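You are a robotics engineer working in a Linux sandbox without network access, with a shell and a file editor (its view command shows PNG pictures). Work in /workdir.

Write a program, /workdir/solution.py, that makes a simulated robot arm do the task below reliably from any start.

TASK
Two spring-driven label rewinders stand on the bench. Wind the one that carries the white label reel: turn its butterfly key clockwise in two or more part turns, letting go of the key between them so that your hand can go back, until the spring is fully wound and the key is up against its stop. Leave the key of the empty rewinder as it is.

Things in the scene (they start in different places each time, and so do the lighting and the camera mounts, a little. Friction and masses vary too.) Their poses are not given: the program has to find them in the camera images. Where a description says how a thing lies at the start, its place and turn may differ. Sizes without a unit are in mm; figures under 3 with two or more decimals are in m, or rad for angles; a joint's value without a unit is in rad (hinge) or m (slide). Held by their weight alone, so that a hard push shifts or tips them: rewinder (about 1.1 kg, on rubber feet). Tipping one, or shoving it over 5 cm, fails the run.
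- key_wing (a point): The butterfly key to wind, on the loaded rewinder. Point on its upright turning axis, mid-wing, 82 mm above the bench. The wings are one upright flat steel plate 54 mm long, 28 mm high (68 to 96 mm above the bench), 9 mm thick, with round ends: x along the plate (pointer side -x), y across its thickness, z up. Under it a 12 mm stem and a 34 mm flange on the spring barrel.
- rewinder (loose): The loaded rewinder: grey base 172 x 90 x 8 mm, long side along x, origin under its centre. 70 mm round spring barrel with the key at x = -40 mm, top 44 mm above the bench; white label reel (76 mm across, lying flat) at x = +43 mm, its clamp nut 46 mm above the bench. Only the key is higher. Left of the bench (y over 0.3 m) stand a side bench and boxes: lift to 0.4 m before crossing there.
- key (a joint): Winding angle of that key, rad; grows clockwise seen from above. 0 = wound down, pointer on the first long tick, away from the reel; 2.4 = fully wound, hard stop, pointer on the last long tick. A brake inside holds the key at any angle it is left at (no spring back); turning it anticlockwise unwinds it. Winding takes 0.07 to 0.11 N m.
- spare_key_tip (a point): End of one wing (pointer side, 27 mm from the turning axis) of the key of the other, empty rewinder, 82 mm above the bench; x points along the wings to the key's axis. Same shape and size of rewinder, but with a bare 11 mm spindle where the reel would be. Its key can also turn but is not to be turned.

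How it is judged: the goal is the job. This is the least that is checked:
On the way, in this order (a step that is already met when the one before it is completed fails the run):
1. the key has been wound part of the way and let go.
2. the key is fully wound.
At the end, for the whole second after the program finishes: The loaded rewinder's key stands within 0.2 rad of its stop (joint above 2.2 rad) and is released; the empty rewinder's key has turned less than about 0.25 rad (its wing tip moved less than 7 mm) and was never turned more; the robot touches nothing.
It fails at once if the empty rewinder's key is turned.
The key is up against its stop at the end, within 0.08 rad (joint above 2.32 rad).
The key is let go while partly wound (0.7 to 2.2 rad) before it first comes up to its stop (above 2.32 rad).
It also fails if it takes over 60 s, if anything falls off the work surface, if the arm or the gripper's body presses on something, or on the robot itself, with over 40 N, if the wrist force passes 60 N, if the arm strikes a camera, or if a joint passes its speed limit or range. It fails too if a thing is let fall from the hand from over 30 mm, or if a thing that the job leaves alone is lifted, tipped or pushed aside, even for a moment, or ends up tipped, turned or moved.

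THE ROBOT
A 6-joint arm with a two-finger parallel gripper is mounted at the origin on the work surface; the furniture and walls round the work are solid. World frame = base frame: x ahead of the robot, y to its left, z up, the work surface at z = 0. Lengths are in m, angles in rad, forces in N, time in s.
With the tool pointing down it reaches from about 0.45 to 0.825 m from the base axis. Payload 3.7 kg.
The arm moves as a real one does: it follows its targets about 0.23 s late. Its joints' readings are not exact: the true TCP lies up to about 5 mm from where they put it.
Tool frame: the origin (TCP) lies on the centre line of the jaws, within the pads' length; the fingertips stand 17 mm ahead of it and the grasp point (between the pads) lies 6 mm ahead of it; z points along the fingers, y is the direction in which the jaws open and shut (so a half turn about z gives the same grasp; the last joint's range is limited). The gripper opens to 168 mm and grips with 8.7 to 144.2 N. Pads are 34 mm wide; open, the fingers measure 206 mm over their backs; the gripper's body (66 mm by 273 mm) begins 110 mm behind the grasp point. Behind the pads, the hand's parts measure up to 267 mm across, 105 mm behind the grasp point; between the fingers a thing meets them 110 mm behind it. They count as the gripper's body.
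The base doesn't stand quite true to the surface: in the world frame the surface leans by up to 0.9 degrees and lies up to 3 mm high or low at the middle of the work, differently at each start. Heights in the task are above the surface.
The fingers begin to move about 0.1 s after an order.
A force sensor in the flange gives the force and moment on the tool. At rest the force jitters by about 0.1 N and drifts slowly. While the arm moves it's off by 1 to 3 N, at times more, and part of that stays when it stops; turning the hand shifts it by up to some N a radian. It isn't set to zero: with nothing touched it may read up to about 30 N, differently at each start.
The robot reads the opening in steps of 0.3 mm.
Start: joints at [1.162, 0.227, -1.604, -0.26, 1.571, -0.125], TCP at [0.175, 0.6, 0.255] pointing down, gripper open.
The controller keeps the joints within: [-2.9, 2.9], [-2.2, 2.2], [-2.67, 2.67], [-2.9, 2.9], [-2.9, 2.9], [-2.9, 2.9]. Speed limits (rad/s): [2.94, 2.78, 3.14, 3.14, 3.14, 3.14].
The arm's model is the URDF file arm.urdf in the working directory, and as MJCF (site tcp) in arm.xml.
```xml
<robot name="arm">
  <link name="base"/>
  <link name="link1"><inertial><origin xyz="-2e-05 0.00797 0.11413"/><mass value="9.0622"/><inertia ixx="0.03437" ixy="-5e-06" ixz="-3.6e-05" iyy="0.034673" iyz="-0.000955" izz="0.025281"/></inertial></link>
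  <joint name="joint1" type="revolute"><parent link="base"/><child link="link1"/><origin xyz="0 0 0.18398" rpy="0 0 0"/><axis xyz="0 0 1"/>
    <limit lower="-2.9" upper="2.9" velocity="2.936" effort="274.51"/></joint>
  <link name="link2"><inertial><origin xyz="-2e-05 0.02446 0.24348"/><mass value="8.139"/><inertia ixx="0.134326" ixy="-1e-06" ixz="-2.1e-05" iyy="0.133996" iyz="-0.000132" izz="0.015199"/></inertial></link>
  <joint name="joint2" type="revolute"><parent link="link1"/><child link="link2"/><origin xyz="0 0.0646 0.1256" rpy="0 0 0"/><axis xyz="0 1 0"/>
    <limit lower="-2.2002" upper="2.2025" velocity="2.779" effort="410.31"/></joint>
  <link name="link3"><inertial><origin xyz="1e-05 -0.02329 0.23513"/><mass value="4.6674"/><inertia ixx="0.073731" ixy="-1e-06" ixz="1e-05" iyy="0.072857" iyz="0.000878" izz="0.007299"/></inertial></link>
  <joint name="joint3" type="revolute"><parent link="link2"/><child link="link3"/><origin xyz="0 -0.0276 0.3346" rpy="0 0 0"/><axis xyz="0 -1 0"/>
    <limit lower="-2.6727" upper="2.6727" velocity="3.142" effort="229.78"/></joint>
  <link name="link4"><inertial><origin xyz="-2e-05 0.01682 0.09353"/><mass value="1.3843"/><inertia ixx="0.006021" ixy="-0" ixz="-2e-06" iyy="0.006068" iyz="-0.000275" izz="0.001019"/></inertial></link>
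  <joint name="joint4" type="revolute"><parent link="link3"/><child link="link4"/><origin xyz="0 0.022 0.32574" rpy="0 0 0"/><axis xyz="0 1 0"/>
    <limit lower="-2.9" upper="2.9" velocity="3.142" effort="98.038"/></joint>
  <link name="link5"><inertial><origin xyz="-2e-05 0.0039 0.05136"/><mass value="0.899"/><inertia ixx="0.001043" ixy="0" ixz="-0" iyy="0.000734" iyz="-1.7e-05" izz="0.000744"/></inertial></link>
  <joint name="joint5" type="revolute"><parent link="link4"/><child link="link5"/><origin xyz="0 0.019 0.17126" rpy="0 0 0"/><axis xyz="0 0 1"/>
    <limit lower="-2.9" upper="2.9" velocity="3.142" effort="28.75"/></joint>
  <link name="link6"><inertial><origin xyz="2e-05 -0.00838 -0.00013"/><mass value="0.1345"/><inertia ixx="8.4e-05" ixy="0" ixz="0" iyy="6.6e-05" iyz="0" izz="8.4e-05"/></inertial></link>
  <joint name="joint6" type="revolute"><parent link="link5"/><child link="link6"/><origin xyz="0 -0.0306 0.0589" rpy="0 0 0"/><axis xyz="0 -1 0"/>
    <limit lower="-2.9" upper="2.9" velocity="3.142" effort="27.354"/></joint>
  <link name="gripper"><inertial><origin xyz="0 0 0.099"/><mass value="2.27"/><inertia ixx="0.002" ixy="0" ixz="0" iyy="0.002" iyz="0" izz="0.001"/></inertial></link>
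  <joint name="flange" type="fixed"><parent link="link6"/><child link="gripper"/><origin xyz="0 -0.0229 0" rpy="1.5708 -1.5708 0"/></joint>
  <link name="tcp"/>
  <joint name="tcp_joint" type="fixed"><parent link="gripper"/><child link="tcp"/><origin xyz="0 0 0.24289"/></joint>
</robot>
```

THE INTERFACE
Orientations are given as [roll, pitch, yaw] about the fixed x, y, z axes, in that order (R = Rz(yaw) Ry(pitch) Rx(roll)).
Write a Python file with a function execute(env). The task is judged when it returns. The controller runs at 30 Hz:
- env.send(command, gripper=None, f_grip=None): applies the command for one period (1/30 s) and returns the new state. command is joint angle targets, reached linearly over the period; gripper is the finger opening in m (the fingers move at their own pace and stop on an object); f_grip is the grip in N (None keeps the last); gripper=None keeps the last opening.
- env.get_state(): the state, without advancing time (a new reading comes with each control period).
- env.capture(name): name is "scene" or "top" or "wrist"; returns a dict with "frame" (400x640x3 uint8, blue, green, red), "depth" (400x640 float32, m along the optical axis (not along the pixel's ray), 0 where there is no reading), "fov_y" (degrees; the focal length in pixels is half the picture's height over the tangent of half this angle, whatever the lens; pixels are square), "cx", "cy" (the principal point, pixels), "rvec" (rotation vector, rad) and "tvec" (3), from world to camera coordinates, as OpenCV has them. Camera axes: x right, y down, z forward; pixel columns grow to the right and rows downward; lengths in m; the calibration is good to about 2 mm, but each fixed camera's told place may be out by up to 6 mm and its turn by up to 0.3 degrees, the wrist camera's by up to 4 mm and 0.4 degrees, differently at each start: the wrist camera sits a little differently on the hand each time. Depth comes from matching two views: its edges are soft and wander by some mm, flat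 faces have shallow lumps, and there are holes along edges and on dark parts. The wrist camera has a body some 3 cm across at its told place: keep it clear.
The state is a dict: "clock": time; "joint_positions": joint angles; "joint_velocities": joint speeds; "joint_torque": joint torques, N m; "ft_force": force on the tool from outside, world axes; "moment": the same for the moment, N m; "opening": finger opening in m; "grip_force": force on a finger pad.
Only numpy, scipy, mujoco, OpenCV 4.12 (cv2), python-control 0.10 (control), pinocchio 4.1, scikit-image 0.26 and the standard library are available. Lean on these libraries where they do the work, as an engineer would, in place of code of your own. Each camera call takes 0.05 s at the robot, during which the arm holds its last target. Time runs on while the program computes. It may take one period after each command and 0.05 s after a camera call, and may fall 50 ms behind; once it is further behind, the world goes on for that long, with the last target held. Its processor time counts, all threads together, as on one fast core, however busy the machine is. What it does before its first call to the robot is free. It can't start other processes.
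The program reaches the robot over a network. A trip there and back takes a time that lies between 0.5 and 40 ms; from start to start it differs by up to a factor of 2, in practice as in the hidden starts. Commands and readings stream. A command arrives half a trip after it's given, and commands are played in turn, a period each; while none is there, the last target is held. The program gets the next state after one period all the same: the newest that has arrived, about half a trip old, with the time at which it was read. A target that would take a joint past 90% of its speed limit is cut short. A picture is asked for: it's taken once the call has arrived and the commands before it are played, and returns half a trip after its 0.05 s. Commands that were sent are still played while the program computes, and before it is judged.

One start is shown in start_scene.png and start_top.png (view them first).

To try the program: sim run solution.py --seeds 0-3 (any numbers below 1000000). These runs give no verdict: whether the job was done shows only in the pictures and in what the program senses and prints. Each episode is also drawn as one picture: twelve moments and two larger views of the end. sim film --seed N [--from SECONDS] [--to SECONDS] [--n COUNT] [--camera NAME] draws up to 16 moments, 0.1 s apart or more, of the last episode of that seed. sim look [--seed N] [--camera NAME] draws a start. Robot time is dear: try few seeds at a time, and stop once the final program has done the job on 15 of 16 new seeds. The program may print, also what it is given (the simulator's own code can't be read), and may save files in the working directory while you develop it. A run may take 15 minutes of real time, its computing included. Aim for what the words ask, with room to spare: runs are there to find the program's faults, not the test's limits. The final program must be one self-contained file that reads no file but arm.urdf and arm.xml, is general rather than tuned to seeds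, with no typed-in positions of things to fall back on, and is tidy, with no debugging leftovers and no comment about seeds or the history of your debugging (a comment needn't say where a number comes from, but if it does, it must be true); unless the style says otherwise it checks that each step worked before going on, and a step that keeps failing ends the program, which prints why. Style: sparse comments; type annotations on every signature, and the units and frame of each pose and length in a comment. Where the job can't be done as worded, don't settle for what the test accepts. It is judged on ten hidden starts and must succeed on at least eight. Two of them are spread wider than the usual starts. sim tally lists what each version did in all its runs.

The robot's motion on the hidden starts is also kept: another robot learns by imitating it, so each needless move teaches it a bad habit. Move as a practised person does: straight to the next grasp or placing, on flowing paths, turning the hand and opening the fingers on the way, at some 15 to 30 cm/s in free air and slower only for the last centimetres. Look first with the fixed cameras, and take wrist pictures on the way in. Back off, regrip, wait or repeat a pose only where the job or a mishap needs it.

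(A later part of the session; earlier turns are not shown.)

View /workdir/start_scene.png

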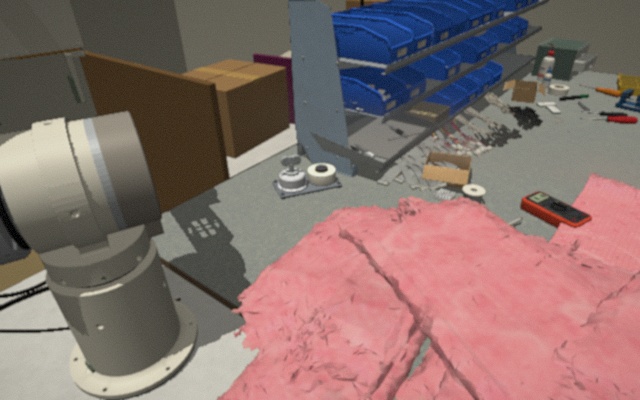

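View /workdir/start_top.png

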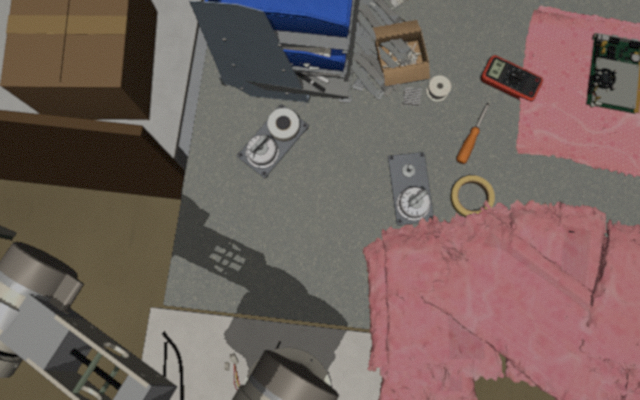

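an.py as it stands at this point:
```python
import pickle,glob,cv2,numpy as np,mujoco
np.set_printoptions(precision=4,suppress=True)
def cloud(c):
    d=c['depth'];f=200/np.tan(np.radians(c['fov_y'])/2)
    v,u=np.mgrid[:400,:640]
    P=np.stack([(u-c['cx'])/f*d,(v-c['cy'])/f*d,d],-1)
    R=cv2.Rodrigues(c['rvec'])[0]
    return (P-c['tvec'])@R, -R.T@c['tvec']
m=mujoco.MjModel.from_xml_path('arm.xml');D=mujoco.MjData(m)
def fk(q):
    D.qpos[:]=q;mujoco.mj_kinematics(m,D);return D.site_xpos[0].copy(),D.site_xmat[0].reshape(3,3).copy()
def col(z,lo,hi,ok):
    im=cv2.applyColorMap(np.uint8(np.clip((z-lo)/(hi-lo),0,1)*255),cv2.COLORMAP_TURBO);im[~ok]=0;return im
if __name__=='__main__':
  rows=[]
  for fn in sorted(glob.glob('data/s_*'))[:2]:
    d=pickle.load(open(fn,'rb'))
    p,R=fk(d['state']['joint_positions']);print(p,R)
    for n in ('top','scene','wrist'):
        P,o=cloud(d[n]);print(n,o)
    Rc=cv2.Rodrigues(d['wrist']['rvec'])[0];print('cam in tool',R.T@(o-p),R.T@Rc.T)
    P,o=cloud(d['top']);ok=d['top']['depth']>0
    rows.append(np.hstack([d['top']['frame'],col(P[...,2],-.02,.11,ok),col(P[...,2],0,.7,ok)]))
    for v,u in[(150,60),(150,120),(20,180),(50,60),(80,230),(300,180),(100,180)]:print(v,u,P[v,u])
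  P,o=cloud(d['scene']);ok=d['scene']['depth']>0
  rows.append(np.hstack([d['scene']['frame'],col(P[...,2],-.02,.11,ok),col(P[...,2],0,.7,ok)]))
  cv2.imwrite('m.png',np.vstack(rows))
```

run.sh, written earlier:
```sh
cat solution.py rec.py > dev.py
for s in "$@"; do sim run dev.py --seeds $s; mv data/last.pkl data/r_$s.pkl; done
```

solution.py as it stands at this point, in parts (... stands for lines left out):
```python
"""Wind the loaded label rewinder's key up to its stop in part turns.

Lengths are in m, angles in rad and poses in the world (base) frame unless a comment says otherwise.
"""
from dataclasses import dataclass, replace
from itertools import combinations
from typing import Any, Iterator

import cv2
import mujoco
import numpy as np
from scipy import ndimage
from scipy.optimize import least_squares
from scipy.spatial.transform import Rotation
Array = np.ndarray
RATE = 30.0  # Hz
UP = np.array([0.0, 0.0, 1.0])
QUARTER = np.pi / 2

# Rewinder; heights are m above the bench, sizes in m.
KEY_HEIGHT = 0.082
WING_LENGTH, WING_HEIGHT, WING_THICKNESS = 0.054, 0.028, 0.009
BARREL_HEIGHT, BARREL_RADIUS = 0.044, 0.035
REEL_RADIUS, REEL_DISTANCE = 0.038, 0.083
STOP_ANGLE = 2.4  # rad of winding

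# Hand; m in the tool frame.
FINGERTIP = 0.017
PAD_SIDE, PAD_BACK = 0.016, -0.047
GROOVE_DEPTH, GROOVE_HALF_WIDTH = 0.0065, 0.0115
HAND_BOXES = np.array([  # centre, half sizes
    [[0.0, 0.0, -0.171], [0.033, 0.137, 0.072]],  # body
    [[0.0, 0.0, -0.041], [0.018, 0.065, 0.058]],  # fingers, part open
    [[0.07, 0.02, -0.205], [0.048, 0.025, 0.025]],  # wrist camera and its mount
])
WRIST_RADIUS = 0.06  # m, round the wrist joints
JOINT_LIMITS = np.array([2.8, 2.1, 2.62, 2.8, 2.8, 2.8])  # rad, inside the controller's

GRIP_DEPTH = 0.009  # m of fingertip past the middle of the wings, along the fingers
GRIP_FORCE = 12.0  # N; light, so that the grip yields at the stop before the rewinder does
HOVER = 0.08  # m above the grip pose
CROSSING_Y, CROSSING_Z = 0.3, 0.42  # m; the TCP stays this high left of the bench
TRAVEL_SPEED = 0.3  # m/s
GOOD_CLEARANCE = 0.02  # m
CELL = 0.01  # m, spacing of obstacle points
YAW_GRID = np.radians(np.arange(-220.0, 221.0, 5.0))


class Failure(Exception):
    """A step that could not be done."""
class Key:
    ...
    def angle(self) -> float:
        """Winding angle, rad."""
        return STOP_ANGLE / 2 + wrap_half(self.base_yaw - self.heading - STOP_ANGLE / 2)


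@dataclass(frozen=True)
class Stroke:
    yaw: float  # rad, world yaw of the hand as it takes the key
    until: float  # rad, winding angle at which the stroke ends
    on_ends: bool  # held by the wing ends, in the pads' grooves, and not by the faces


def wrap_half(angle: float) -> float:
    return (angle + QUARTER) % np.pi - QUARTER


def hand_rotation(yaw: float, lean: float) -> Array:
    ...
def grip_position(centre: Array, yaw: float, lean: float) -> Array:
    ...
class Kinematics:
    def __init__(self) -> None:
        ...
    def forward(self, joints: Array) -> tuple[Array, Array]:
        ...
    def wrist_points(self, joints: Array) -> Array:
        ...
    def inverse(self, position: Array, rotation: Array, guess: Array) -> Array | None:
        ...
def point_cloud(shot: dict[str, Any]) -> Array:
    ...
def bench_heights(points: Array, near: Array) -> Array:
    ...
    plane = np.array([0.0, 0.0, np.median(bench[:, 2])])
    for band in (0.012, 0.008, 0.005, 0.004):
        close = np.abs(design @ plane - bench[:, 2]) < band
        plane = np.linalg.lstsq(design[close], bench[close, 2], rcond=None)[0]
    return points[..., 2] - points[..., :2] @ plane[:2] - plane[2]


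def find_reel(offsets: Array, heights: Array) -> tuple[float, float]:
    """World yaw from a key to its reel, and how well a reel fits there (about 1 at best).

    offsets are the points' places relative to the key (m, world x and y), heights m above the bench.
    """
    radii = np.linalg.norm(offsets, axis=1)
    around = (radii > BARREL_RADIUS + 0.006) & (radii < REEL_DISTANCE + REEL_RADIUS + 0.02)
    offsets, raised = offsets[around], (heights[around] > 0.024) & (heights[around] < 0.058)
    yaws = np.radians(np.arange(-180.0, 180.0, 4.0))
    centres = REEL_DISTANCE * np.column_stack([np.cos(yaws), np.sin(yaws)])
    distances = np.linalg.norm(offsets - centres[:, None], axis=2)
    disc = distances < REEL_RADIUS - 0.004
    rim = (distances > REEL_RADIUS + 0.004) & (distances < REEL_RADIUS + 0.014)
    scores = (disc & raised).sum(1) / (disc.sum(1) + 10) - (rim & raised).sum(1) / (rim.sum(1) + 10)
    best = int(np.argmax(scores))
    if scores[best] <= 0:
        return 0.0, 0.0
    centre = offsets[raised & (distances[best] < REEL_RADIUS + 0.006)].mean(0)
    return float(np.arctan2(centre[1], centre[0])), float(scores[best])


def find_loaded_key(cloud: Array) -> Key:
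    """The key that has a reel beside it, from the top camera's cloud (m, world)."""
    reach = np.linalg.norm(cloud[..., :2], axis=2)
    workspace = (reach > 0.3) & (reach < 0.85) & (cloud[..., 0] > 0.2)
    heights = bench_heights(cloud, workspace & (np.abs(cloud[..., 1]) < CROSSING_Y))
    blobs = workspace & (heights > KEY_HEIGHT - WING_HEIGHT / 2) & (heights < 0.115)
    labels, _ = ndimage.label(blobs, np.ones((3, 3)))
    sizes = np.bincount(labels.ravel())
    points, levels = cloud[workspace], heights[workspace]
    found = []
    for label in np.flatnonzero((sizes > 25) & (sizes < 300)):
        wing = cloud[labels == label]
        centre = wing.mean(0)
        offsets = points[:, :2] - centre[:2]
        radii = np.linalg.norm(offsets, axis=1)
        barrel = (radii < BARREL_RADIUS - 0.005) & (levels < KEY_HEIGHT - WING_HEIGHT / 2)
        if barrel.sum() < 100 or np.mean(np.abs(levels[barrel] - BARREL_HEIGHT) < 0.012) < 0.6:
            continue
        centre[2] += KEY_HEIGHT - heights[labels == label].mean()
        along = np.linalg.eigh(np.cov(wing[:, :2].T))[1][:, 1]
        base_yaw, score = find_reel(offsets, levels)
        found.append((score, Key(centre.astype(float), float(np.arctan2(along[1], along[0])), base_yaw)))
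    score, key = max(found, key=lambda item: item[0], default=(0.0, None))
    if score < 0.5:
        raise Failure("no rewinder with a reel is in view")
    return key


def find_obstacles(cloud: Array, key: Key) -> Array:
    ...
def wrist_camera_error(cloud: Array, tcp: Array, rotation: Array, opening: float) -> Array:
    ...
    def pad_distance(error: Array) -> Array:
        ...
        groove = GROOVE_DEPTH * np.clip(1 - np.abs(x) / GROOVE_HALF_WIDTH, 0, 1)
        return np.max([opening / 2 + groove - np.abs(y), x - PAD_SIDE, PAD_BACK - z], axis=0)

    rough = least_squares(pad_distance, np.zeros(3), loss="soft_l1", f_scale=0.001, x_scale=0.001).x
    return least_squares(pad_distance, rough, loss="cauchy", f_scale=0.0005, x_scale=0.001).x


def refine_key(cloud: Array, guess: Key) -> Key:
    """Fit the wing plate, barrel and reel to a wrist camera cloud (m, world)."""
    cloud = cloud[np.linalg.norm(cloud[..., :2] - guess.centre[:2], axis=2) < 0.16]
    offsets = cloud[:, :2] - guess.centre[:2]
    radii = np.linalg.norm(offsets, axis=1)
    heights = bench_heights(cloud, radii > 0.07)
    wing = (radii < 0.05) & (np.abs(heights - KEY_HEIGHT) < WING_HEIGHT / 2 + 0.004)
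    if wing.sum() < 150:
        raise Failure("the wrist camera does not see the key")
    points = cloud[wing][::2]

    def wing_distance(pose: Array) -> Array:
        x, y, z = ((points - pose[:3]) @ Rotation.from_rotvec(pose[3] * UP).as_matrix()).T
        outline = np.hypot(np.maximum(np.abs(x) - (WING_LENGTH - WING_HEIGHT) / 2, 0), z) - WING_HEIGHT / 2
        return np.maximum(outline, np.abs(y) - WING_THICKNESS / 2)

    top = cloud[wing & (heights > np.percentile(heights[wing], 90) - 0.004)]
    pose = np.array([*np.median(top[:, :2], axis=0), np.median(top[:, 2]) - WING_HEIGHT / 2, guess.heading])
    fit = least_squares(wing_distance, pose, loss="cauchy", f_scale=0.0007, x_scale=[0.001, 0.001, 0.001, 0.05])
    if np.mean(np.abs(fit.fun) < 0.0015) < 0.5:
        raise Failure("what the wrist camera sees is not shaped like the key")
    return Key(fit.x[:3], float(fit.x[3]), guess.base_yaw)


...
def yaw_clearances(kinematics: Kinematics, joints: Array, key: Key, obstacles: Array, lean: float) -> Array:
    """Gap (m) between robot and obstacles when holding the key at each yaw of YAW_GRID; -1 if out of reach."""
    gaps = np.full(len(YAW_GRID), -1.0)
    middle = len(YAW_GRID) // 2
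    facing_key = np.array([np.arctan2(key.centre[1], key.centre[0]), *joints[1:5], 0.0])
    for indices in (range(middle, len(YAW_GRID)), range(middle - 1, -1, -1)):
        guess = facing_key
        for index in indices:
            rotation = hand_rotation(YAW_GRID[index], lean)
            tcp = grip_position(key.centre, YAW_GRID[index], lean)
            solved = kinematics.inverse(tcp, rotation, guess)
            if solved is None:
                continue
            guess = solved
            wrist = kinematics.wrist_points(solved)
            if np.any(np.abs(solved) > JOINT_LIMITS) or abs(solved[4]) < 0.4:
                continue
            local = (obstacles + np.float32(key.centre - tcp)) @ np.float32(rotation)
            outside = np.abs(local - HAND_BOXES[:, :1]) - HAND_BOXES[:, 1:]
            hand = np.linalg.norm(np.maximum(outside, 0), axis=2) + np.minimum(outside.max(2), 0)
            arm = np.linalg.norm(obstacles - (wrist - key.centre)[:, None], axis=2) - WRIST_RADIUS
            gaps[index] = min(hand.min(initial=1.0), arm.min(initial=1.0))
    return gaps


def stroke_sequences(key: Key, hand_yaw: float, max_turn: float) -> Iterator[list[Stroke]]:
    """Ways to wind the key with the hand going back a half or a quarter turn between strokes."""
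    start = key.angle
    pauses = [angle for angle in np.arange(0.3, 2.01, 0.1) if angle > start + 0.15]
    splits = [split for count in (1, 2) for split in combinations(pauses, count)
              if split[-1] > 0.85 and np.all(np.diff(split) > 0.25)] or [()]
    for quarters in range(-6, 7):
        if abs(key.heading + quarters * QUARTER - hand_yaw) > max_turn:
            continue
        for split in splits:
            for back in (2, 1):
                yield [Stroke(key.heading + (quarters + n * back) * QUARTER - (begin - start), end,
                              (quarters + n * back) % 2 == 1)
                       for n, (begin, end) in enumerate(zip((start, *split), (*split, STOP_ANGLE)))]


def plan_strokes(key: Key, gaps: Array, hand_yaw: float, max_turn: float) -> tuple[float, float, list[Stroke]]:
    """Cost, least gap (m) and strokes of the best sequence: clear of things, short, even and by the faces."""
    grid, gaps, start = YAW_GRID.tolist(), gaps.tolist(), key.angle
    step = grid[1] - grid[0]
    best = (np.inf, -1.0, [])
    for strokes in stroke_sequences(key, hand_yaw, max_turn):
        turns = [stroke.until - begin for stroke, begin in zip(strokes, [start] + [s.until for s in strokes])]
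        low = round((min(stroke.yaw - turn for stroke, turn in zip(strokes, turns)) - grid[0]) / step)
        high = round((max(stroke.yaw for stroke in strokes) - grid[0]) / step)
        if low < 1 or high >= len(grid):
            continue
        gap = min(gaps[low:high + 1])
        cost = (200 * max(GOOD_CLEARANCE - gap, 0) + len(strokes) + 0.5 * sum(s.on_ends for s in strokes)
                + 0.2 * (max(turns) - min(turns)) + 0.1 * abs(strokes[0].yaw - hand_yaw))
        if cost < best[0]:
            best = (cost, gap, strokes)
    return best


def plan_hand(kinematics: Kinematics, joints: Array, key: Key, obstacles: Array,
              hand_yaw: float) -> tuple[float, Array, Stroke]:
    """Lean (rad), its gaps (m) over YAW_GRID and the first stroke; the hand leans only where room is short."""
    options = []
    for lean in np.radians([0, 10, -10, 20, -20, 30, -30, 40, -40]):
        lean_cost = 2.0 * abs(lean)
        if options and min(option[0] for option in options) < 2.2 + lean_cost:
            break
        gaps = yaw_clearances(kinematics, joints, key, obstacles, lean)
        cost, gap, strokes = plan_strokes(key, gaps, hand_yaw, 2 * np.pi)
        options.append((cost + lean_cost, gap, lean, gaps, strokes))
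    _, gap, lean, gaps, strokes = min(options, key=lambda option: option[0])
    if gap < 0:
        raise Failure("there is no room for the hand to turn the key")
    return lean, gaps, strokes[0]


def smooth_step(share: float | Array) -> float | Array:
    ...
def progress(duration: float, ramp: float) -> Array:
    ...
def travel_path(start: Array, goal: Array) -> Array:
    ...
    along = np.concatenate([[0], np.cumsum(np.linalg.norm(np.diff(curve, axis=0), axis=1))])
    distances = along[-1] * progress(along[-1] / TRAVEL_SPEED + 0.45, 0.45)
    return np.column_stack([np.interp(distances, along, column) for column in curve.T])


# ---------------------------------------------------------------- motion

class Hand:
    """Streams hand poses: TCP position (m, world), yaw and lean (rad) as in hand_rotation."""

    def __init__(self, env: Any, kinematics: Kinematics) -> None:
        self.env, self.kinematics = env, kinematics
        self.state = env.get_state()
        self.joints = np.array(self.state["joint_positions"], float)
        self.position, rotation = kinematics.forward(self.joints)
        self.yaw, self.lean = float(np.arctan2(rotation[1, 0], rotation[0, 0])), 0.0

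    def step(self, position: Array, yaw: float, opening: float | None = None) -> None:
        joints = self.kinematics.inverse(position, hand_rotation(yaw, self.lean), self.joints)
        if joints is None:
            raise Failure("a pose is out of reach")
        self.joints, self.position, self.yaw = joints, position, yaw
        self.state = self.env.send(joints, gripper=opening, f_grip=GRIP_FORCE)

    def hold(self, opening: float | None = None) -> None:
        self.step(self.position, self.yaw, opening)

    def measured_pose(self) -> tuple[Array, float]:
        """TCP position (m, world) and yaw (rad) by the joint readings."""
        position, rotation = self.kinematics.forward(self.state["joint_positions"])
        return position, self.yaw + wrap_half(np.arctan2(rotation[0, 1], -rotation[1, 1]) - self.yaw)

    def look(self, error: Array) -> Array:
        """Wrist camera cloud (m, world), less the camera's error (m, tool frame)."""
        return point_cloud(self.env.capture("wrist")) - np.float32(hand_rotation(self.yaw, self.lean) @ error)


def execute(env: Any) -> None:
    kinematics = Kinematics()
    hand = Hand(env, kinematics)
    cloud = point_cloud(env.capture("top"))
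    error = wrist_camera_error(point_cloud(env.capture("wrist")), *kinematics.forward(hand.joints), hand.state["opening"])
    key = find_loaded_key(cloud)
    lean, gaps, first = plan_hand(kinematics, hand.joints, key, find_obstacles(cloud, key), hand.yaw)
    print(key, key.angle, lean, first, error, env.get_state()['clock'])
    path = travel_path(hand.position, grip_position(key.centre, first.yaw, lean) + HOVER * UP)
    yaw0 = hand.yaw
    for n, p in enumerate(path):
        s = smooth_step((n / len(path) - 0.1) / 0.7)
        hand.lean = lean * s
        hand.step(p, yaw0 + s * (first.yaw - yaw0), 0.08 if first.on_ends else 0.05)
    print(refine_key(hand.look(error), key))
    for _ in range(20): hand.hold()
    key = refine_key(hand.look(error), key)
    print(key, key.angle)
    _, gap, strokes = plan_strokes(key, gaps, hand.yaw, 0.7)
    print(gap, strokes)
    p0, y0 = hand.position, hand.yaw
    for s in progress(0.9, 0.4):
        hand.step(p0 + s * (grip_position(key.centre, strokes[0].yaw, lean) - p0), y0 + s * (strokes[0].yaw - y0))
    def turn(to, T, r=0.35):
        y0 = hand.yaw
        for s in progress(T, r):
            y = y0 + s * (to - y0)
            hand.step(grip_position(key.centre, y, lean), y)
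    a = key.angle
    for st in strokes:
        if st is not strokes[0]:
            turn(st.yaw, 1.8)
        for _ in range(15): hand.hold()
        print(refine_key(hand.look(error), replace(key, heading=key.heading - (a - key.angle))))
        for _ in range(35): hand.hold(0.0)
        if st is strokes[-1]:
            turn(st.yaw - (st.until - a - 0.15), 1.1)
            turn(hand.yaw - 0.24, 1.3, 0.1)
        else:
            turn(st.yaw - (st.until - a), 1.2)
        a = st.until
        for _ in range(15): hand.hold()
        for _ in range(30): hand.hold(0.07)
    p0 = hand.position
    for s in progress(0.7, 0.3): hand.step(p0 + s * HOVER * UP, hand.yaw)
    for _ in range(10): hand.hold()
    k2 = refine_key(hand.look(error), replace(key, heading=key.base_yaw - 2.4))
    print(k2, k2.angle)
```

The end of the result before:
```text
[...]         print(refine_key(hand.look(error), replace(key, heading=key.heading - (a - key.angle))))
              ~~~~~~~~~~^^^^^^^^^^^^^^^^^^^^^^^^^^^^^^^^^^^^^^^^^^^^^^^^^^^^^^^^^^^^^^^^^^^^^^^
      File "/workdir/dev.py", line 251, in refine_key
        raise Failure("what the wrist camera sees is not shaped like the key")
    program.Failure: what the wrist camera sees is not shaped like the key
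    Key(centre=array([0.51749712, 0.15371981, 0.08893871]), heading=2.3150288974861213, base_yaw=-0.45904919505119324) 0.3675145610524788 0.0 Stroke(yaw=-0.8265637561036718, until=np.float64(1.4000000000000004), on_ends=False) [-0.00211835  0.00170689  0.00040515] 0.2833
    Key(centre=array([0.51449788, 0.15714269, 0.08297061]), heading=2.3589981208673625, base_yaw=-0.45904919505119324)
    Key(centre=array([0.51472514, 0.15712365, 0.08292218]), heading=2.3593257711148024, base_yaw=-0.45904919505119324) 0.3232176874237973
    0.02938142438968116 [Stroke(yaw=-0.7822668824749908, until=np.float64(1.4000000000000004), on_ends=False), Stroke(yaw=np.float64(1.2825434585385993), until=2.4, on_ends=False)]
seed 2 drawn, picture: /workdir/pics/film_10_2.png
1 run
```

```bash
cd /workdir; sed -i 's/^        print(refine_key(hand.look(error), replace.*$/        hand.look(error)/' solution.py; bash run.sh 2
cat > pl.py <<'E'
import pickle,sys
from solution import *
import matplotlib; matplotlib.use('Agg'); import matplotlib.pyplot as plt
K=Kinematics()
S=sys.argv[1:]
fig,AX=plt.subplots(6,len(S),figsize=(18,14),sharex='col',squeeze=False)
for s,ax in zip(S,AX.T):
    log,shots=pickle.load(open(f'data/r_{s}.pkl','rb'))
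    t=np.array([l[2]['clock'] for l in log]);g=lambda k:np.array([l[2][k] for l in log])
    def pose(Q):
        r=[K.forward(q) for q in Q];return np.array([a for a,b in r]),np.unwrap([np.arctan2(b[0,1],-b[1,1]) for a,b in r])
    pc,yc=pose([l[0] for l in log]);pm,ym=pose(g('joint_positions'))
    ax[0].plot(t,yc,t,ym);ax[0].set_title(s+' yaw')
    ax[1].plot(t,[np.nan if l[1] is None else l[1] for l in log],t,g('opening'),t,g('grip_force')/1000);ax[1].set_ylim(0,.1)
    ax[2].plot(t,g('ft_force')-g('ft_force')[0]);ax[2].set_title('F')
    M=g('moment')-g('moment')[0];ax[3].plot(t,M[:,:2]);ax[4].plot(t,M[:,2],t,g('joint_torque')[:,5]/5);ax[4].set_ylim(-.7,.7)
    ax[5].plot(t[1:],np.linalg.norm(np.diff(pm,axis=0),axis=1)*30,t,pm[:,2])
    for a in ax:a.grid()
plt.tight_layout();plt.savefig('m.png',dpi=90)
E
python pl.py 2; ls pics | grep film
```

View /workdir/m.png

```text
seed 2: ran (19.45 s, 0.18 s of it while the program computed)
  peaks (forces smoothed over 0.04 s; joint_speed as a share of its limit): {'wrist_N': 4.03, 'joint_speed': 0.69}
  printed:
    Key(centre=array([0.51749712, 0.15371981, 0.08893871]), heading=2.3150288974861213, base_yaw=-0.45904919505119324) 0.3675145610524788 0.0 Stroke(yaw=-0.8265637561036718, until=np.float64(1.4000000000000004), on_ends=False) [-0.00211835  0.00170689  0.00040515] 0.2833
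    Key(centre=array([0.51449788, 0.15714269, 0.08297061]), heading=2.3589981208673625, base_yaw=-0.45904919505119324)
    Key(centre=array([0.51472514, 0.15712365, 0.08292218]), heading=2.3593257711148024, base_yaw=-0.45904919505119324) 0.3232176874237973
    0.02938142438968116 [Stroke(yaw=-0.7822668824749908, until=np.float64(1.4000000000000004), on_ends=False), Stroke(yaw=np.float64(1.2825434585385993), until=2.4, on_ends=False)]
    Key(centre=array([0.5147278 , 0.15775027, 0.08306332]), heading=-2.925809057846159, base_yaw=-0.45904919505119324) 2.466759862794966
seed 2 drawn, picture: /workdir/pics/film_11_2.png
1 run
film_10_2.png
film_11_2.png
```

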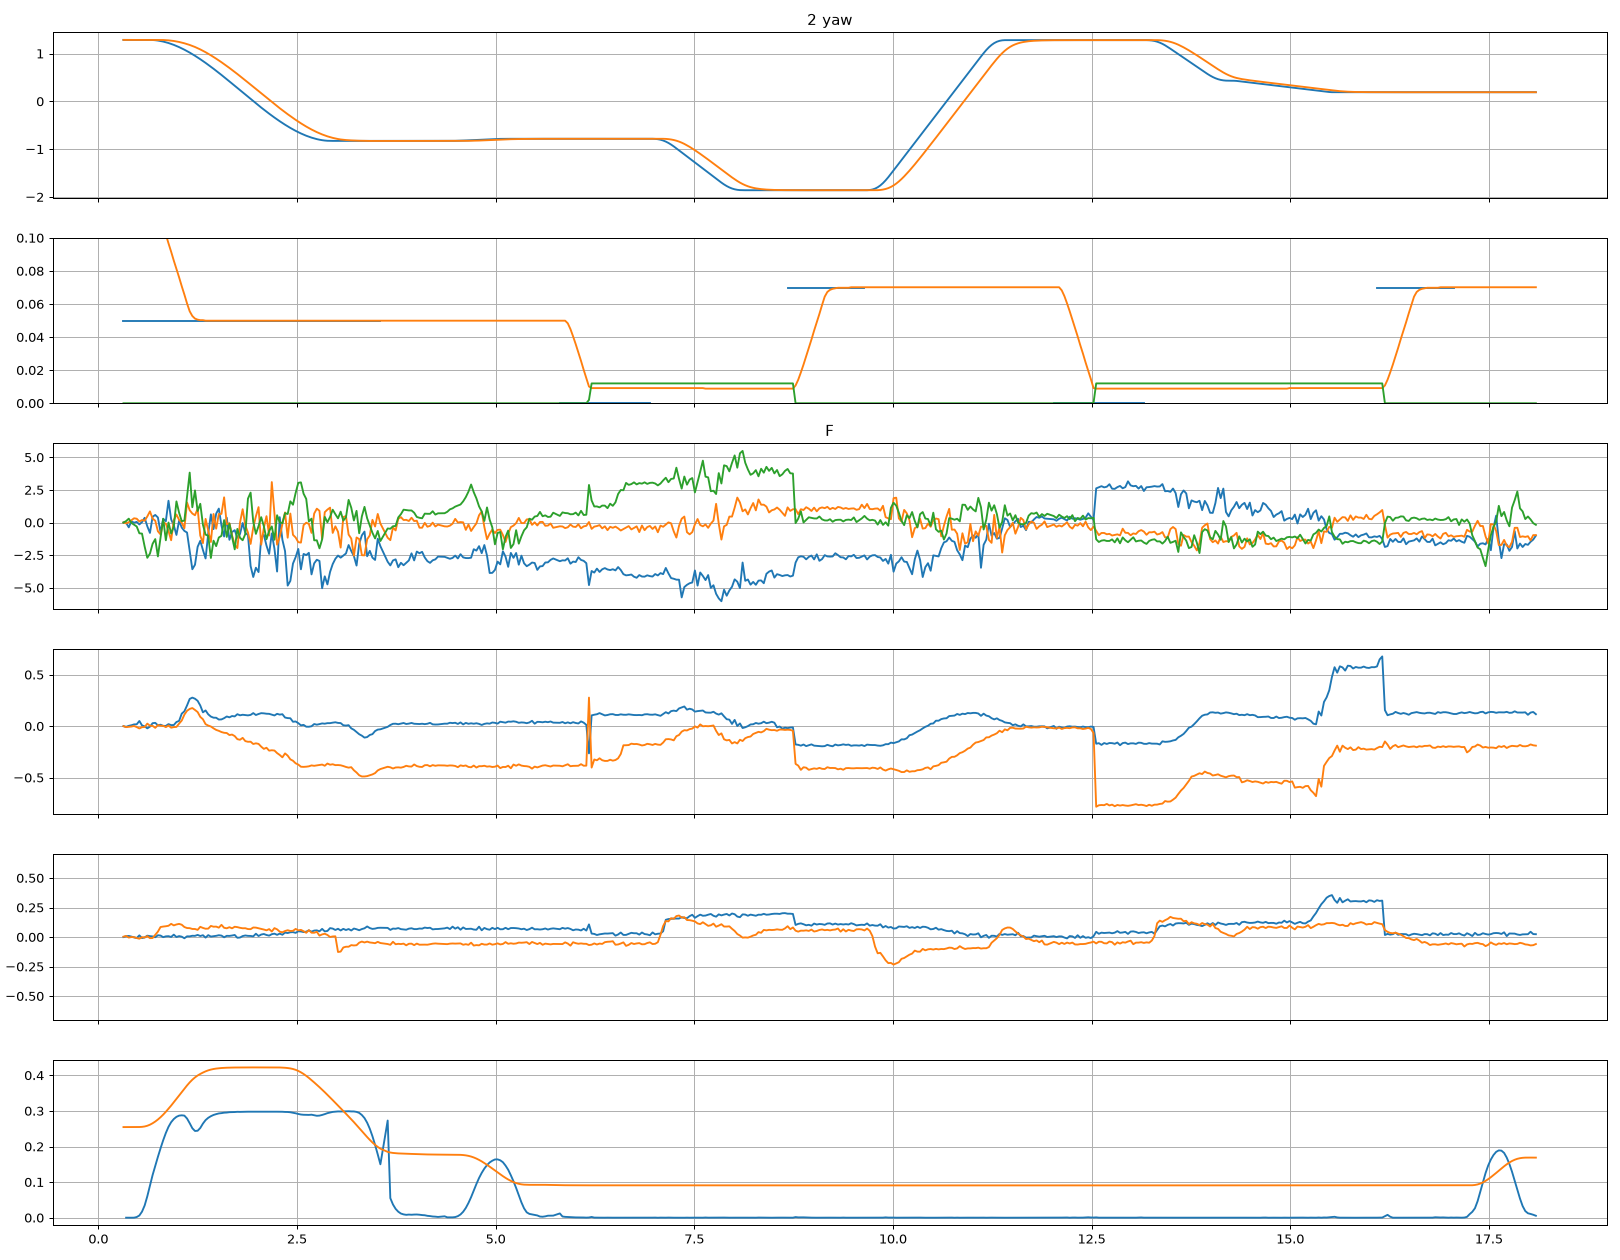

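```bash
cd /workdir; cat > wv.py <<'E'
import pickle,sys
from solution import *
from an import col
rows=[]
for s in sys.argv[1:]:
    log,shots=pickle.load(open(f'data/r_{s}.pkl','rb'))
    W=[c for n,i,c,st in shots if n=='wrist' and i>0]
    W=[W[0],W[len(W)//2],W[-1]]
    rows.append(np.hstack([c['frame'] for c in W]))
    if len(sys.argv)==2: rows.append(np.hstack([col(np.nan_to_num(point_cloud(c)[...,2]),0,.11,c['depth']>0) for c in W]))
cv2.imwrite('m.png',np.vstack(rows))
E
python wv.py 2
```

View /workdir/m.png

View /workdir/pics/film_11_2.png

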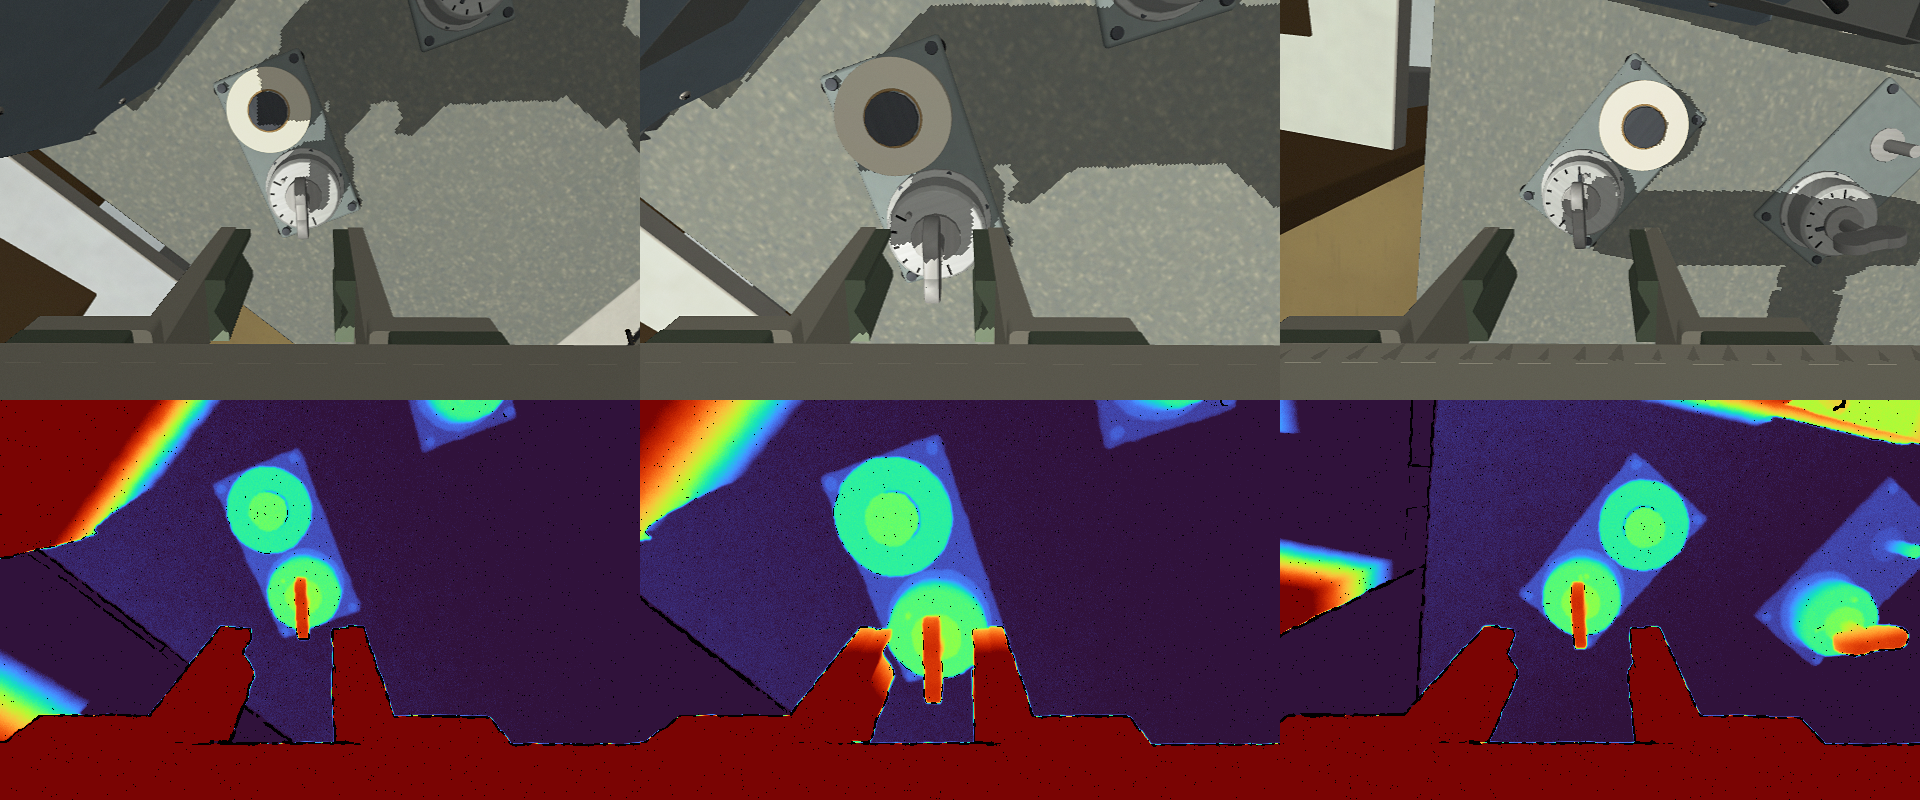

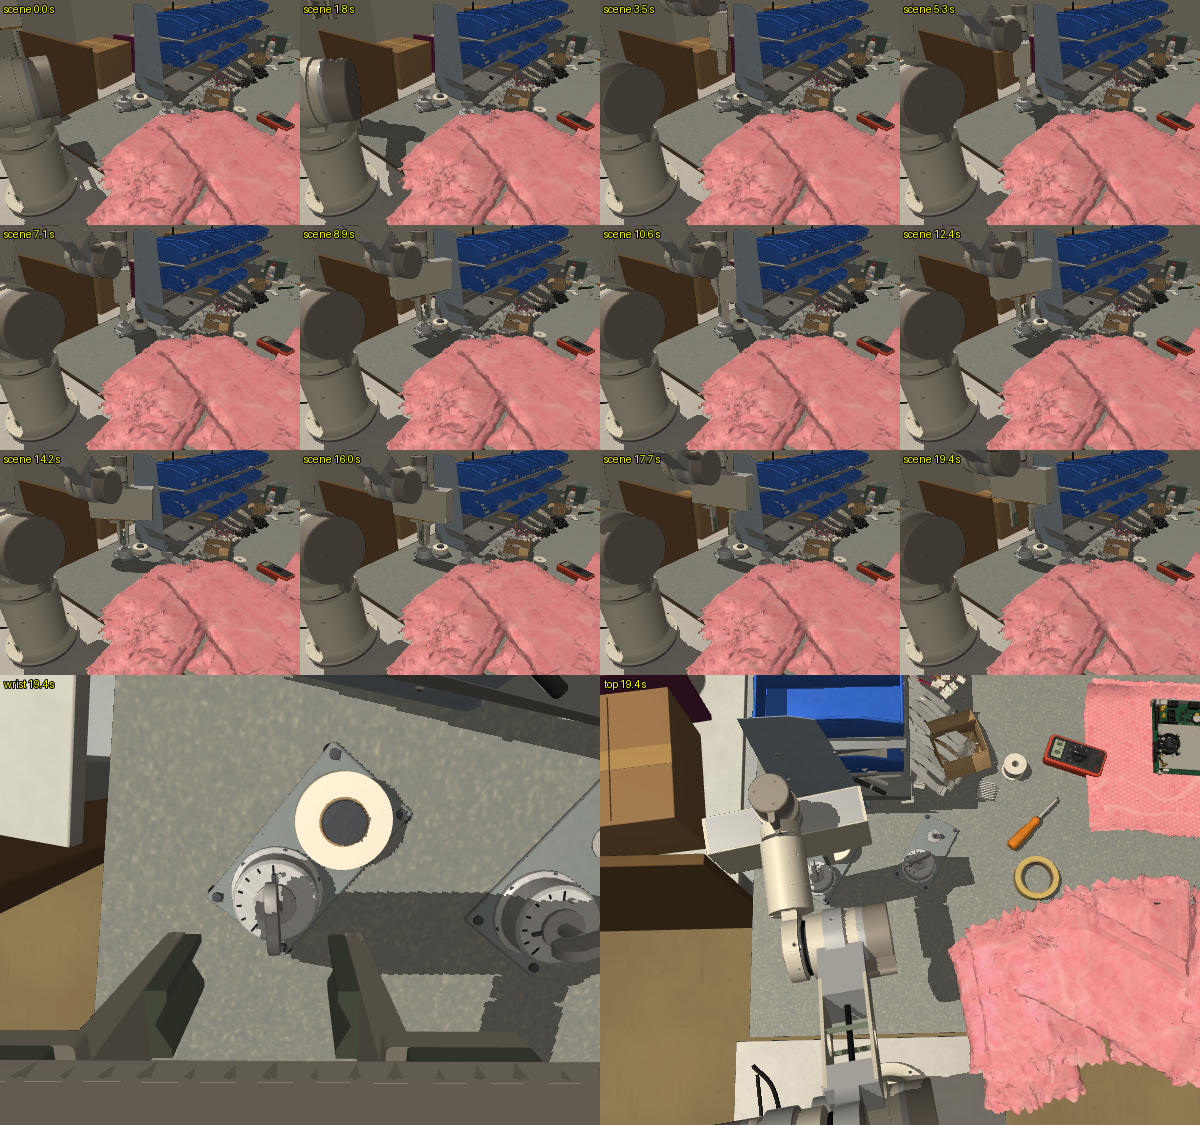

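```bash
cd /workdir; python - <<'E'
s=open('solution.py').read()
def rep(a,b):
    global s
    assert s.count(a)==1,a
    s=s.replace(a,b)
rep("from dataclasses import dataclass, replace","from dataclasses import dataclass")
rep("from typing import Any, Iterator","from typing import Any, Callable, Iterator")
rep("STOP_ANGLE = 2.4  # rad of winding\n","STOP_ANGLE = 2.4  # rad of winding\nWOUND_ANGLE = 2.35  # rad; a key seen beyond this is at its stop\nPART_WOUND = 0.85  # rad; the key is let go at least once beyond this\n")
rep("WRIST_RADIUS = 0.06  # m, round the wrist joints","WRIST_RADII = np.array([[0.1], [0.05], [0.05]])  # m, round the three wrist joints")
rep("- WRIST_RADIUS","- WRIST_RADII")
rep("2.8, 2.8, 2.8])","2.8, 2.8, 2.7])")
rep("GRIP_FORCE = 12.0  # N; light, so that the grip yields at the stop before the rewinder does\n",
"""GRIP_FORCE = 12.0  # N
CLEAR_OPENING = 0.07  # m; the jaws can turn round the key
NARROW_OPENING = 0.032  # m; the jaws wait either side of the wings' faces
""")
rep("GOOD_CLEARANCE =","""RETURN_SPEED, CREEP_SPEED = 2.0, 0.2  # rad/s
OVERRUN = 0.18  # rad that the hand's target may pass the expected stop
STOP_TORQUE = 0.07  # N m over the winding torque
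BUMP_FORCE = 18.0  # N
ATTEMPTS = 3
GOOD_CLEARANCE =""")
rep('''def refine_key(cloud: Array, guess: Key) -> Key:
    """Fit the wing plate, barrel and reel to a wrist camera cloud (m, world)."""''','''def refine_base_yaw(offsets: Array, heights: Array, guess: float) -> float:
    """World yaw from the key to the reel by the reel's outline; the guess if too little of it shows.

    offsets and heights are as in find_reel.
    """
    centre = REEL_DISTANCE * np.array([np.cos(guess), np.sin(guess)])
    top = offsets[(np.abs(heights - 0.041) < 0.008) & (np.linalg.norm(offsets, axis=1) > BARREL_RADIUS + 0.006)
                  & (np.linalg.norm(offsets - centre, axis=1) < REEL_RADIUS + 0.012)]
    if len(top) < 1500:
        return guess
    outline = cv2.convexHull(np.float32(top))[:, 0].astype(float)
    fit = least_squares(lambda at: np.linalg.norm(outline - at, axis=1) - REEL_RADIUS, centre,
                        loss="cauchy", f_scale=0.001, x_scale=0.001)
    if np.mean(np.abs(fit.fun) < 0.002) < 0.6 or abs(np.linalg.norm(fit.x) - REEL_DISTANCE) > 0.003:
        return guess
    return float(np.arctan2(fit.x[1], fit.x[0]))


def refine_key(cloud: Array, guess: Key) -> Key:
    """Fit the wing plate and the reel to a wrist camera cloud (m, world)."""''')
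rep('''    offsets = cloud[:, :2] - guess.centre[:2]
    radii = np.linalg.norm(offsets, axis=1)
    heights = bench''','''    radii = np.linalg.norm(cloud[:, :2] - guess.centre[:2], axis=1)
    heights = bench''')
rep('''    pose = np.array([*np.median(top[:, :2], axis=0), np.median(top[:, 2]) - WING_HEIGHT / 2, guess.heading])
''','''    pose = np.array([*np.median(top[:, :2], axis=0), np.median(top[:, 2]) - WING_HEIGHT / 2, long_axis(top)])
''')
rep("    return Key(fit.x[:3], float(fit.x[3]), guess.base_yaw)","    return Key(fit.x[:3], float(fit.x[3]), refine_base_yaw(cloud[:, :2] - fit.x[:2], heights, guess.base_yaw))")
rep("        along = np.linalg.eigh(np.cov(wing[:, :2].T))[1][:, 1]\n","")
rep("float(np.arctan2(along[1], along[0])), base_yaw","long_axis(wing), base_yaw")
rep("def find_reel(",'''def long_axis(points: Array) -> float:
    """World yaw of the direction in which points (m, world) spread most."""
    along = np.linalg.eigh(np.cov(points[:, :2].T))[1][:, 1]
    return float(np.arctan2(along[1], along[0]))


def find_reel(''')
rep('''    until: float  # rad, winding angle at which the stroke ends
''','''    turn: float  # rad, clockwise
''')
a=s.index("def stroke_sequences");b=s.index("def plan_hand")
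s=s[:a]+'''def stroke_sequences(key: Key, must_pause: bool) -> Iterator[list[Stroke]]:
    """Ways to wind the key, with the hand going back a half or a quarter turn between strokes."""
    start = key.angle
    pauses = [angle for angle in np.arange(0.3, 2.01, 0.1).tolist() if angle > start + 0.15]
    splits = [split for count in (1, 2) for split in combinations(pauses, count)
              if split[-1] > PART_WOUND and np.all(np.diff(split) > 0.25)]
    if not must_pause:
        splits.append(())
    for quarters, split, back in product(range(-5, 6), splits, (2, 1)):
        yield [Stroke(key.heading + (quarters + n * back) * QUARTER - (begin - start), end - begin,
                      (quarters + n * back) % 2 == 1)
               for n, (begin, end) in enumerate(zip((start, *split), (*split, STOP_ANGLE)))]


def plan_strokes(key: Key, gaps: Array, hand_yaw: float, at_key: bool,
                 must_pause: bool) -> tuple[float, float, list[Stroke]]:
    """Cost, least gap (m) and strokes of the best sequence: clear of things, short, even and by the faces."""
    grid, gaps = YAW_GRID.tolist(), gaps.tolist()
    best = (np.inf, -1.0, [])
    for strokes in stroke_sequences(key, must_pause):
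        turns = [stroke.turn for stroke in strokes]
        swept = [yaw for stroke in strokes for yaw in (stroke.yaw, stroke.yaw - stroke.turn)] + [hand_yaw] * at_key
        low, high = (round((yaw - grid[0]) / (grid[1] - grid[0])) for yaw in (min(swept), max(swept)))
        if low < 0 or high >= len(grid):
            continue
        gap = min(gaps[low:high + 1])
        cost = (200 * max(GOOD_CLEARANCE - gap, 0) + len(strokes) + 0.5 * sum(s.on_ends for s in strokes)
                + 0.2 * (max(turns) - min(turns)) + (1.0 if at_key else 0.1) * abs(strokes[0].yaw - hand_yaw))
        if cost < best[0]:
            best = (cost, gap, strokes)
    return best


'''+s[b:]
rep("import combinations","import combinations, product")
rep("plan_strokes(key, gaps, hand_yaw, 2 * np.pi)","plan_strokes(key, gaps, hand_yaw, at_key=False, must_pause=True)")
rep('''"""Lean (rad), its gaps (m) over YAW_GRID and the first stroke; the hand leans only where room is short."""''','''"""Lean, its gaps (m) over YAW_GRID and the first stroke; the hand leans only where room is short."""''')
a=s.index("class Hand:")
s=s[:a]+'''class Hand:
    """Streams hand poses: TCP position (m, world), with yaw and lean as in hand_rotation."""

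    def __init__(self, env: Any, kinematics: Kinematics) -> None:
        self.env, self.kinematics = env, kinematics
        self.state = env.get_state()
        self.joints = np.array(self.state["joint_positions"], float)
        self.position, rotation = kinematics.forward(self.joints)
        self.yaw, self.lean = float(np.arctan2(rotation[1, 0], rotation[0, 0])), 0.0
        self.opening = float(self.state["opening"])  # m, as ordered
        self.camera_error = wrist_camera_error(  # m, tool frame
            point_cloud(env.capture("wrist")), self.position, rotation, self.opening)
        self.free_force: Array | None = None  # N, world; while set, a bump ends the move

    def step(self, position: Array, yaw: float) -> None:
        joints = self.kinematics.inverse(position, hand_rotation(yaw, self.lean), self.joints)
        if joints is None:
            raise Failure("a pose is out of reach")
        self.joints, self.position, self.yaw = joints, position, yaw
        self.state = self.env.send(joints, gripper=self.opening, f_grip=GRIP_FORCE)
        if self.free_force is not None and np.linalg.norm(self.state["ft_force"] - self.free_force) > BUMP_FORCE:
            self.position, self.yaw = self.measured_pose()
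            raise Failure("the hand bumped into something")

    def wait(self, done: Callable[[], bool], trouble: str) -> None:
        for _ in range(int(1.5 * RATE)):
            if done():
                return
            self.step(self.position, self.yaw)
        raise Failure(trouble)

    def watch_force(self) -> None:
        self.free_force = np.array(self.state["ft_force"])

    def measured_pose(self) -> tuple[Array, float]:
        """TCP position (m, world) and yaw by the joint readings."""
        position, rotation = self.kinematics.forward(self.state["joint_positions"])
        return position, self.yaw + wrap_half(np.arctan2(rotation[0, 1], -rotation[1, 1]) - self.yaw)

    def arrived(self, distance: float, angle: float) -> bool:
        """Whether the hand is within distance (m) and angle of its target."""
        position, yaw = self.measured_pose()
        return np.linalg.norm(position - self.position) < distance and abs(yaw - self.yaw) < angle

    def twist(self) -> float:
        """Anticlockwise moment (N m) about the fingers' axis, to which forces at the key add nothing."""
        return float(-self.state["moment"] @ self.kinematics.forward(self.state["joint_positions"])[1][:, 2])

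    def look(self) -> Array:
        """Wrist camera cloud (m, world), corrected for the camera's mounting."""
        shift = hand_rotation(self.yaw, self.lean) @ self.camera_error
        return point_cloud(self.env.capture("wrist")) - np.float32(shift)


def travel(hand: Hand, key: Key, yaw: float, lean: float) -> None:
    """Go to just above the key, with the hand turned and leant well before it gets there."""
    path = travel_path(hand.position, grip_position(key.centre, yaw, lean) + HOVER * UP)
    start_yaw = hand.yaw
    hand.opening = CLEAR_OPENING
    for position, share in zip(path, smooth_step(np.linspace(-0.05, 1.35, len(path)))):
        hand.lean = share * lean
        hand.step(position, start_yaw + share * (yaw - start_yaw))


def take_key(hand: Hand, key: Key, stroke: Stroke) -> None:
    """Bring the open jaws round the key, from above it or from the last stroke's end, and close them."""
    def narrow_jaws() -> None:
        if not stroke.on_ends and abs(hand.measured_pose()[1] - stroke.yaw) < 0.45:
            hand.opening = NARROW_OPENING

    def in_place() -> bool:
        narrow_jaws()
        return hand.arrived(0.003, 0.08)

    hand.watch_force()
    start_yaw = hand.yaw
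    offset = hand.position - grip_position(key.centre, start_yaw, hand.lean)
    duration = max(abs(stroke.yaw - start_yaw) / (RETURN_SPEED * np.cos(hand.lean) ** 2) + 0.3, 0.8)
    for share in progress(duration, 0.35):
        yaw = start_yaw + share * (stroke.yaw - start_yaw)
        remaining = offset * [1 - min(1.6 * share, 1), 1 - min(1.6 * share, 1), 1 - share]
        narrow_jaws()
        hand.step(grip_position(key.centre, yaw, hand.lean) + remaining, yaw)
    hand.wait(in_place, "the hand did not reach the key")
    hand.opening = 0.0
    hand.wait(lambda: hand.state["grip_force"] > 0.7 * GRIP_FORCE, "the jaws closed on nothing")
    width = WING_LENGTH - GROOVE_DEPTH if stroke.on_ends else WING_THICKNESS
    if abs(hand.state["opening"] - width) > 0.007:
        raise Failure("the jaws do not sit on the key")


def winding_speed(lean: float) -> float:
    """rad/s; slower for a leaning hand, as the whole arm then swings round the key."""
    return 1.4 - 0.8 * abs(lean)


def turn_part_way(hand: Hand, key: Key, stroke: Stroke) -> None:
    hand.watch_force()
    for share in progress(stroke.turn / winding_speed(hand.lean) + 0.3, 0.3):
        yaw = stroke.yaw - share * stroke.turn
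        hand.step(grip_position(key.centre, yaw, hand.lean), yaw)
    hand.wait(lambda: hand.arrived(0.005, 0.06), "the key would not turn")


def turn_to_stop(hand: Hand, key: Key, stroke: Stroke) -> None:
    """Turn, creeping over the last part, until the stop is felt."""
    hand.watch_force()
    stop_yaw = stroke.yaw - stroke.turn
    twists = []
    while hand.yaw > stop_yaw - OVERRUN:
        speed = min(winding_speed(hand.lean) * smooth_step((len(twists) + 1) / (0.3 * RATE)),
                    CREEP_SPEED + 4.0 * max(hand.yaw - stop_yaw - 0.05, 0))
        yaw = hand.yaw - speed / RATE
        hand.step(grip_position(key.centre, yaw, hand.lean), yaw)
        twists.append(hand.twist())
        near_stop = len(twists) > 15 and hand.measured_pose()[1] < stop_yaw + 0.07
        if near_stop and np.mean(twists[-2:]) - np.median(twists[-15:-4]) > STOP_TORQUE:
            return


def let_go(hand: Hand) -> None:
    loose = min(hand.state["opening"] + 0.003, CLEAR_OPENING - 0.003)
    hand.opening = CLEAR_OPENING
    hand.wait(lambda: hand.state["opening"] > loose, "the jaws did not open")


def withdraw(hand: Hand) -> None:
    hand.free_force = None
    let_go(hand)
    start = hand.position
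    for share in progress(0.7, 0.3):
        hand.step(start + share * HOVER * UP, hand.yaw)


def wind(hand: Hand, key: Key, strokes: list[Stroke]) -> None:
    for stroke in strokes[:-1]:
        take_key(hand, key, stroke)
        turn_part_way(hand, key, stroke)
        let_go(hand)
    take_key(hand, key, strokes[-1])
    turn_to_stop(hand, key, strokes[-1])


def wind_rewinder(env: Any) -> None:
    kinematics = Kinematics()
    cloud = point_cloud(env.capture("top"))
    hand = Hand(env, kinematics)
    key = find_loaded_key(cloud)
    lean, gaps, first = plan_hand(kinematics, hand.joints, key, find_obstacles(cloud, key), hand.yaw)
    travel(hand, key, first.yaw, lean)
    key = refine_key(hand.look(), key)
    for attempt in range(ATTEMPTS):
        must_pause = attempt == 0 or key.angle < PART_WOUND
        _, gap, strokes = plan_strokes(key, gaps, hand.yaw, at_key=True, must_pause=must_pause)
        if gap < 0:
            raise Failure("there is no room for the hand to turn the key")
        print(f"Winding from {key.angle:.2f} rad in {len(strokes)} strokes.")
        try:
            wind(hand, key, strokes)
        except Failure as mishap:
            print(f"Backing off: {mishap}.")
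        withdraw(hand)
        key = refine_key(hand.look(), key)
        if key.angle > WOUND_ANGLE:
            print(f"The key is at its stop: seen at {key.angle:.2f} rad.")
            return
    raise Failure(f"the key stands at only {key.angle:.2f} rad after {ATTEMPTS} attempts")


def execute(env: Any) -> None:
    try:
        wind_rewinder(env)
    except Failure as failure:
        print(f"Stopped: {failure}.")
'''
open('solution.py','w').write(s)
E
cat >> rec.py <<'E'
def _tap(name):
    f=globals()[name]
    def g(*a,**k):
        r=f(*a,**k)
        if name=='refine_key': print('  key',np.round(r.centre*1000,1),'base %.3f (was %.3f) angle %.3f'%(r.base_yaw,a[1].base_yaw,r.angle))
        if name=='plan_strokes' and k['at_key']: print('  gap %.3f'%r[1],[(round(float(s.yaw),2),round(float(s.turn),2),s.on_ends) for s in r[2]])
        if name=='plan_hand': print('  lean',round(np.degrees(r[0])),'first %.2f'%r[2].yaw)
        if name=='take_key': print('  held %.4f'%a[0].state['opening'])
        if name=='turn_to_stop': print('  stop felt at %.3f, target %.3f past'%(a[2].yaw-a[2].turn-a[0].measured_pose()[1],a[2].yaw-a[2].turn-a[0].yaw))
        return r
    globals()[name]=g
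for _n in('refine_key','plan_strokes','plan_hand','take_key','turn_to_stop'): _tap(_n)
E
cat > an8.py <<'E'
import pickle
from solution import *
K=Kinematics();log,shots=pickle.load(open('data/r_2.pkl','rb'))
k=find_loaded_key(point_cloud(shots[0][2]));print(k)
for n,i,c,st in (shots[2],shots[3],shots[-1]):
    r=refine_key(point_cloud(c),k);print(r,r.angle)
for l in log[92:165:3]: print(round(l[2]['clock'],2),np.round((K.forward(l[2]['joint_positions'])[0]-K.forward(l[0])[0])*1000,1))
E
python an8.py
```

```text
Key(centre=array([0.51749712, 0.15371981, 0.08893871]), heading=2.3150288974861213, base_yaw=-0.45904919505119324)
Key(centre=array([0.51180727, 0.15754471, 0.08256549]), heading=2.3589978757606933, base_yaw=-0.4468300111862218) 0.335764766642878
Key(centre=array([0.51188755, 0.157483  , 0.08262892]), heading=2.3639878416202964, base_yaw=-0.4451415711687964) 0.33246324080070067
Key(centre=array([0.51297523, 0.15566956, 0.0826582 ]), heading=-2.925809161028056, base_yaw=-0.5112142495285069) 2.414594911499549
3.38 [-4.8  9.7 44.2]
3.48 [-2.1  4.6 27.4]
3.64 [-0.9  1.4  8. ]
3.74 [-0.1  0.9  4.2]
3.84 [0.4 0.7 3.1]
3.94 [0.5 0.5 2.3]
4.04 [0.4 0.3 1.4]
4.14 [0.2 0.2 0.8]
4.24 [0.1 0.1 0.4]
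4.39 [0.1 0.  0.5]
4.49 [ 0.2 -0.1  4. ]
4.59 [ 0.8 -0.5 12.7]
4.69 [ 1.6 -1.  23.6]
4.79 [ 2.1 -1.6 31.4]
4.89 [ 2.1 -1.9 34.6]
4.99 [ 1.9 -1.9 32.2]
5.09 [ 1.  -1.6 23.8]
5.19 [-0.1 -1.4 12.5]
5.29 [-0.9 -1.1  4.3]
5.39 [-0.5 -0.7  1.6]
5.49 [ 0.3 -0.3  1.6]
5.59 [ 0.6 -0.1  1.6]
5.69 [0.4 0.  1.1]
5.84 [0.2 0.  0.4]
5.94 [0.1 0.  0.2]
```

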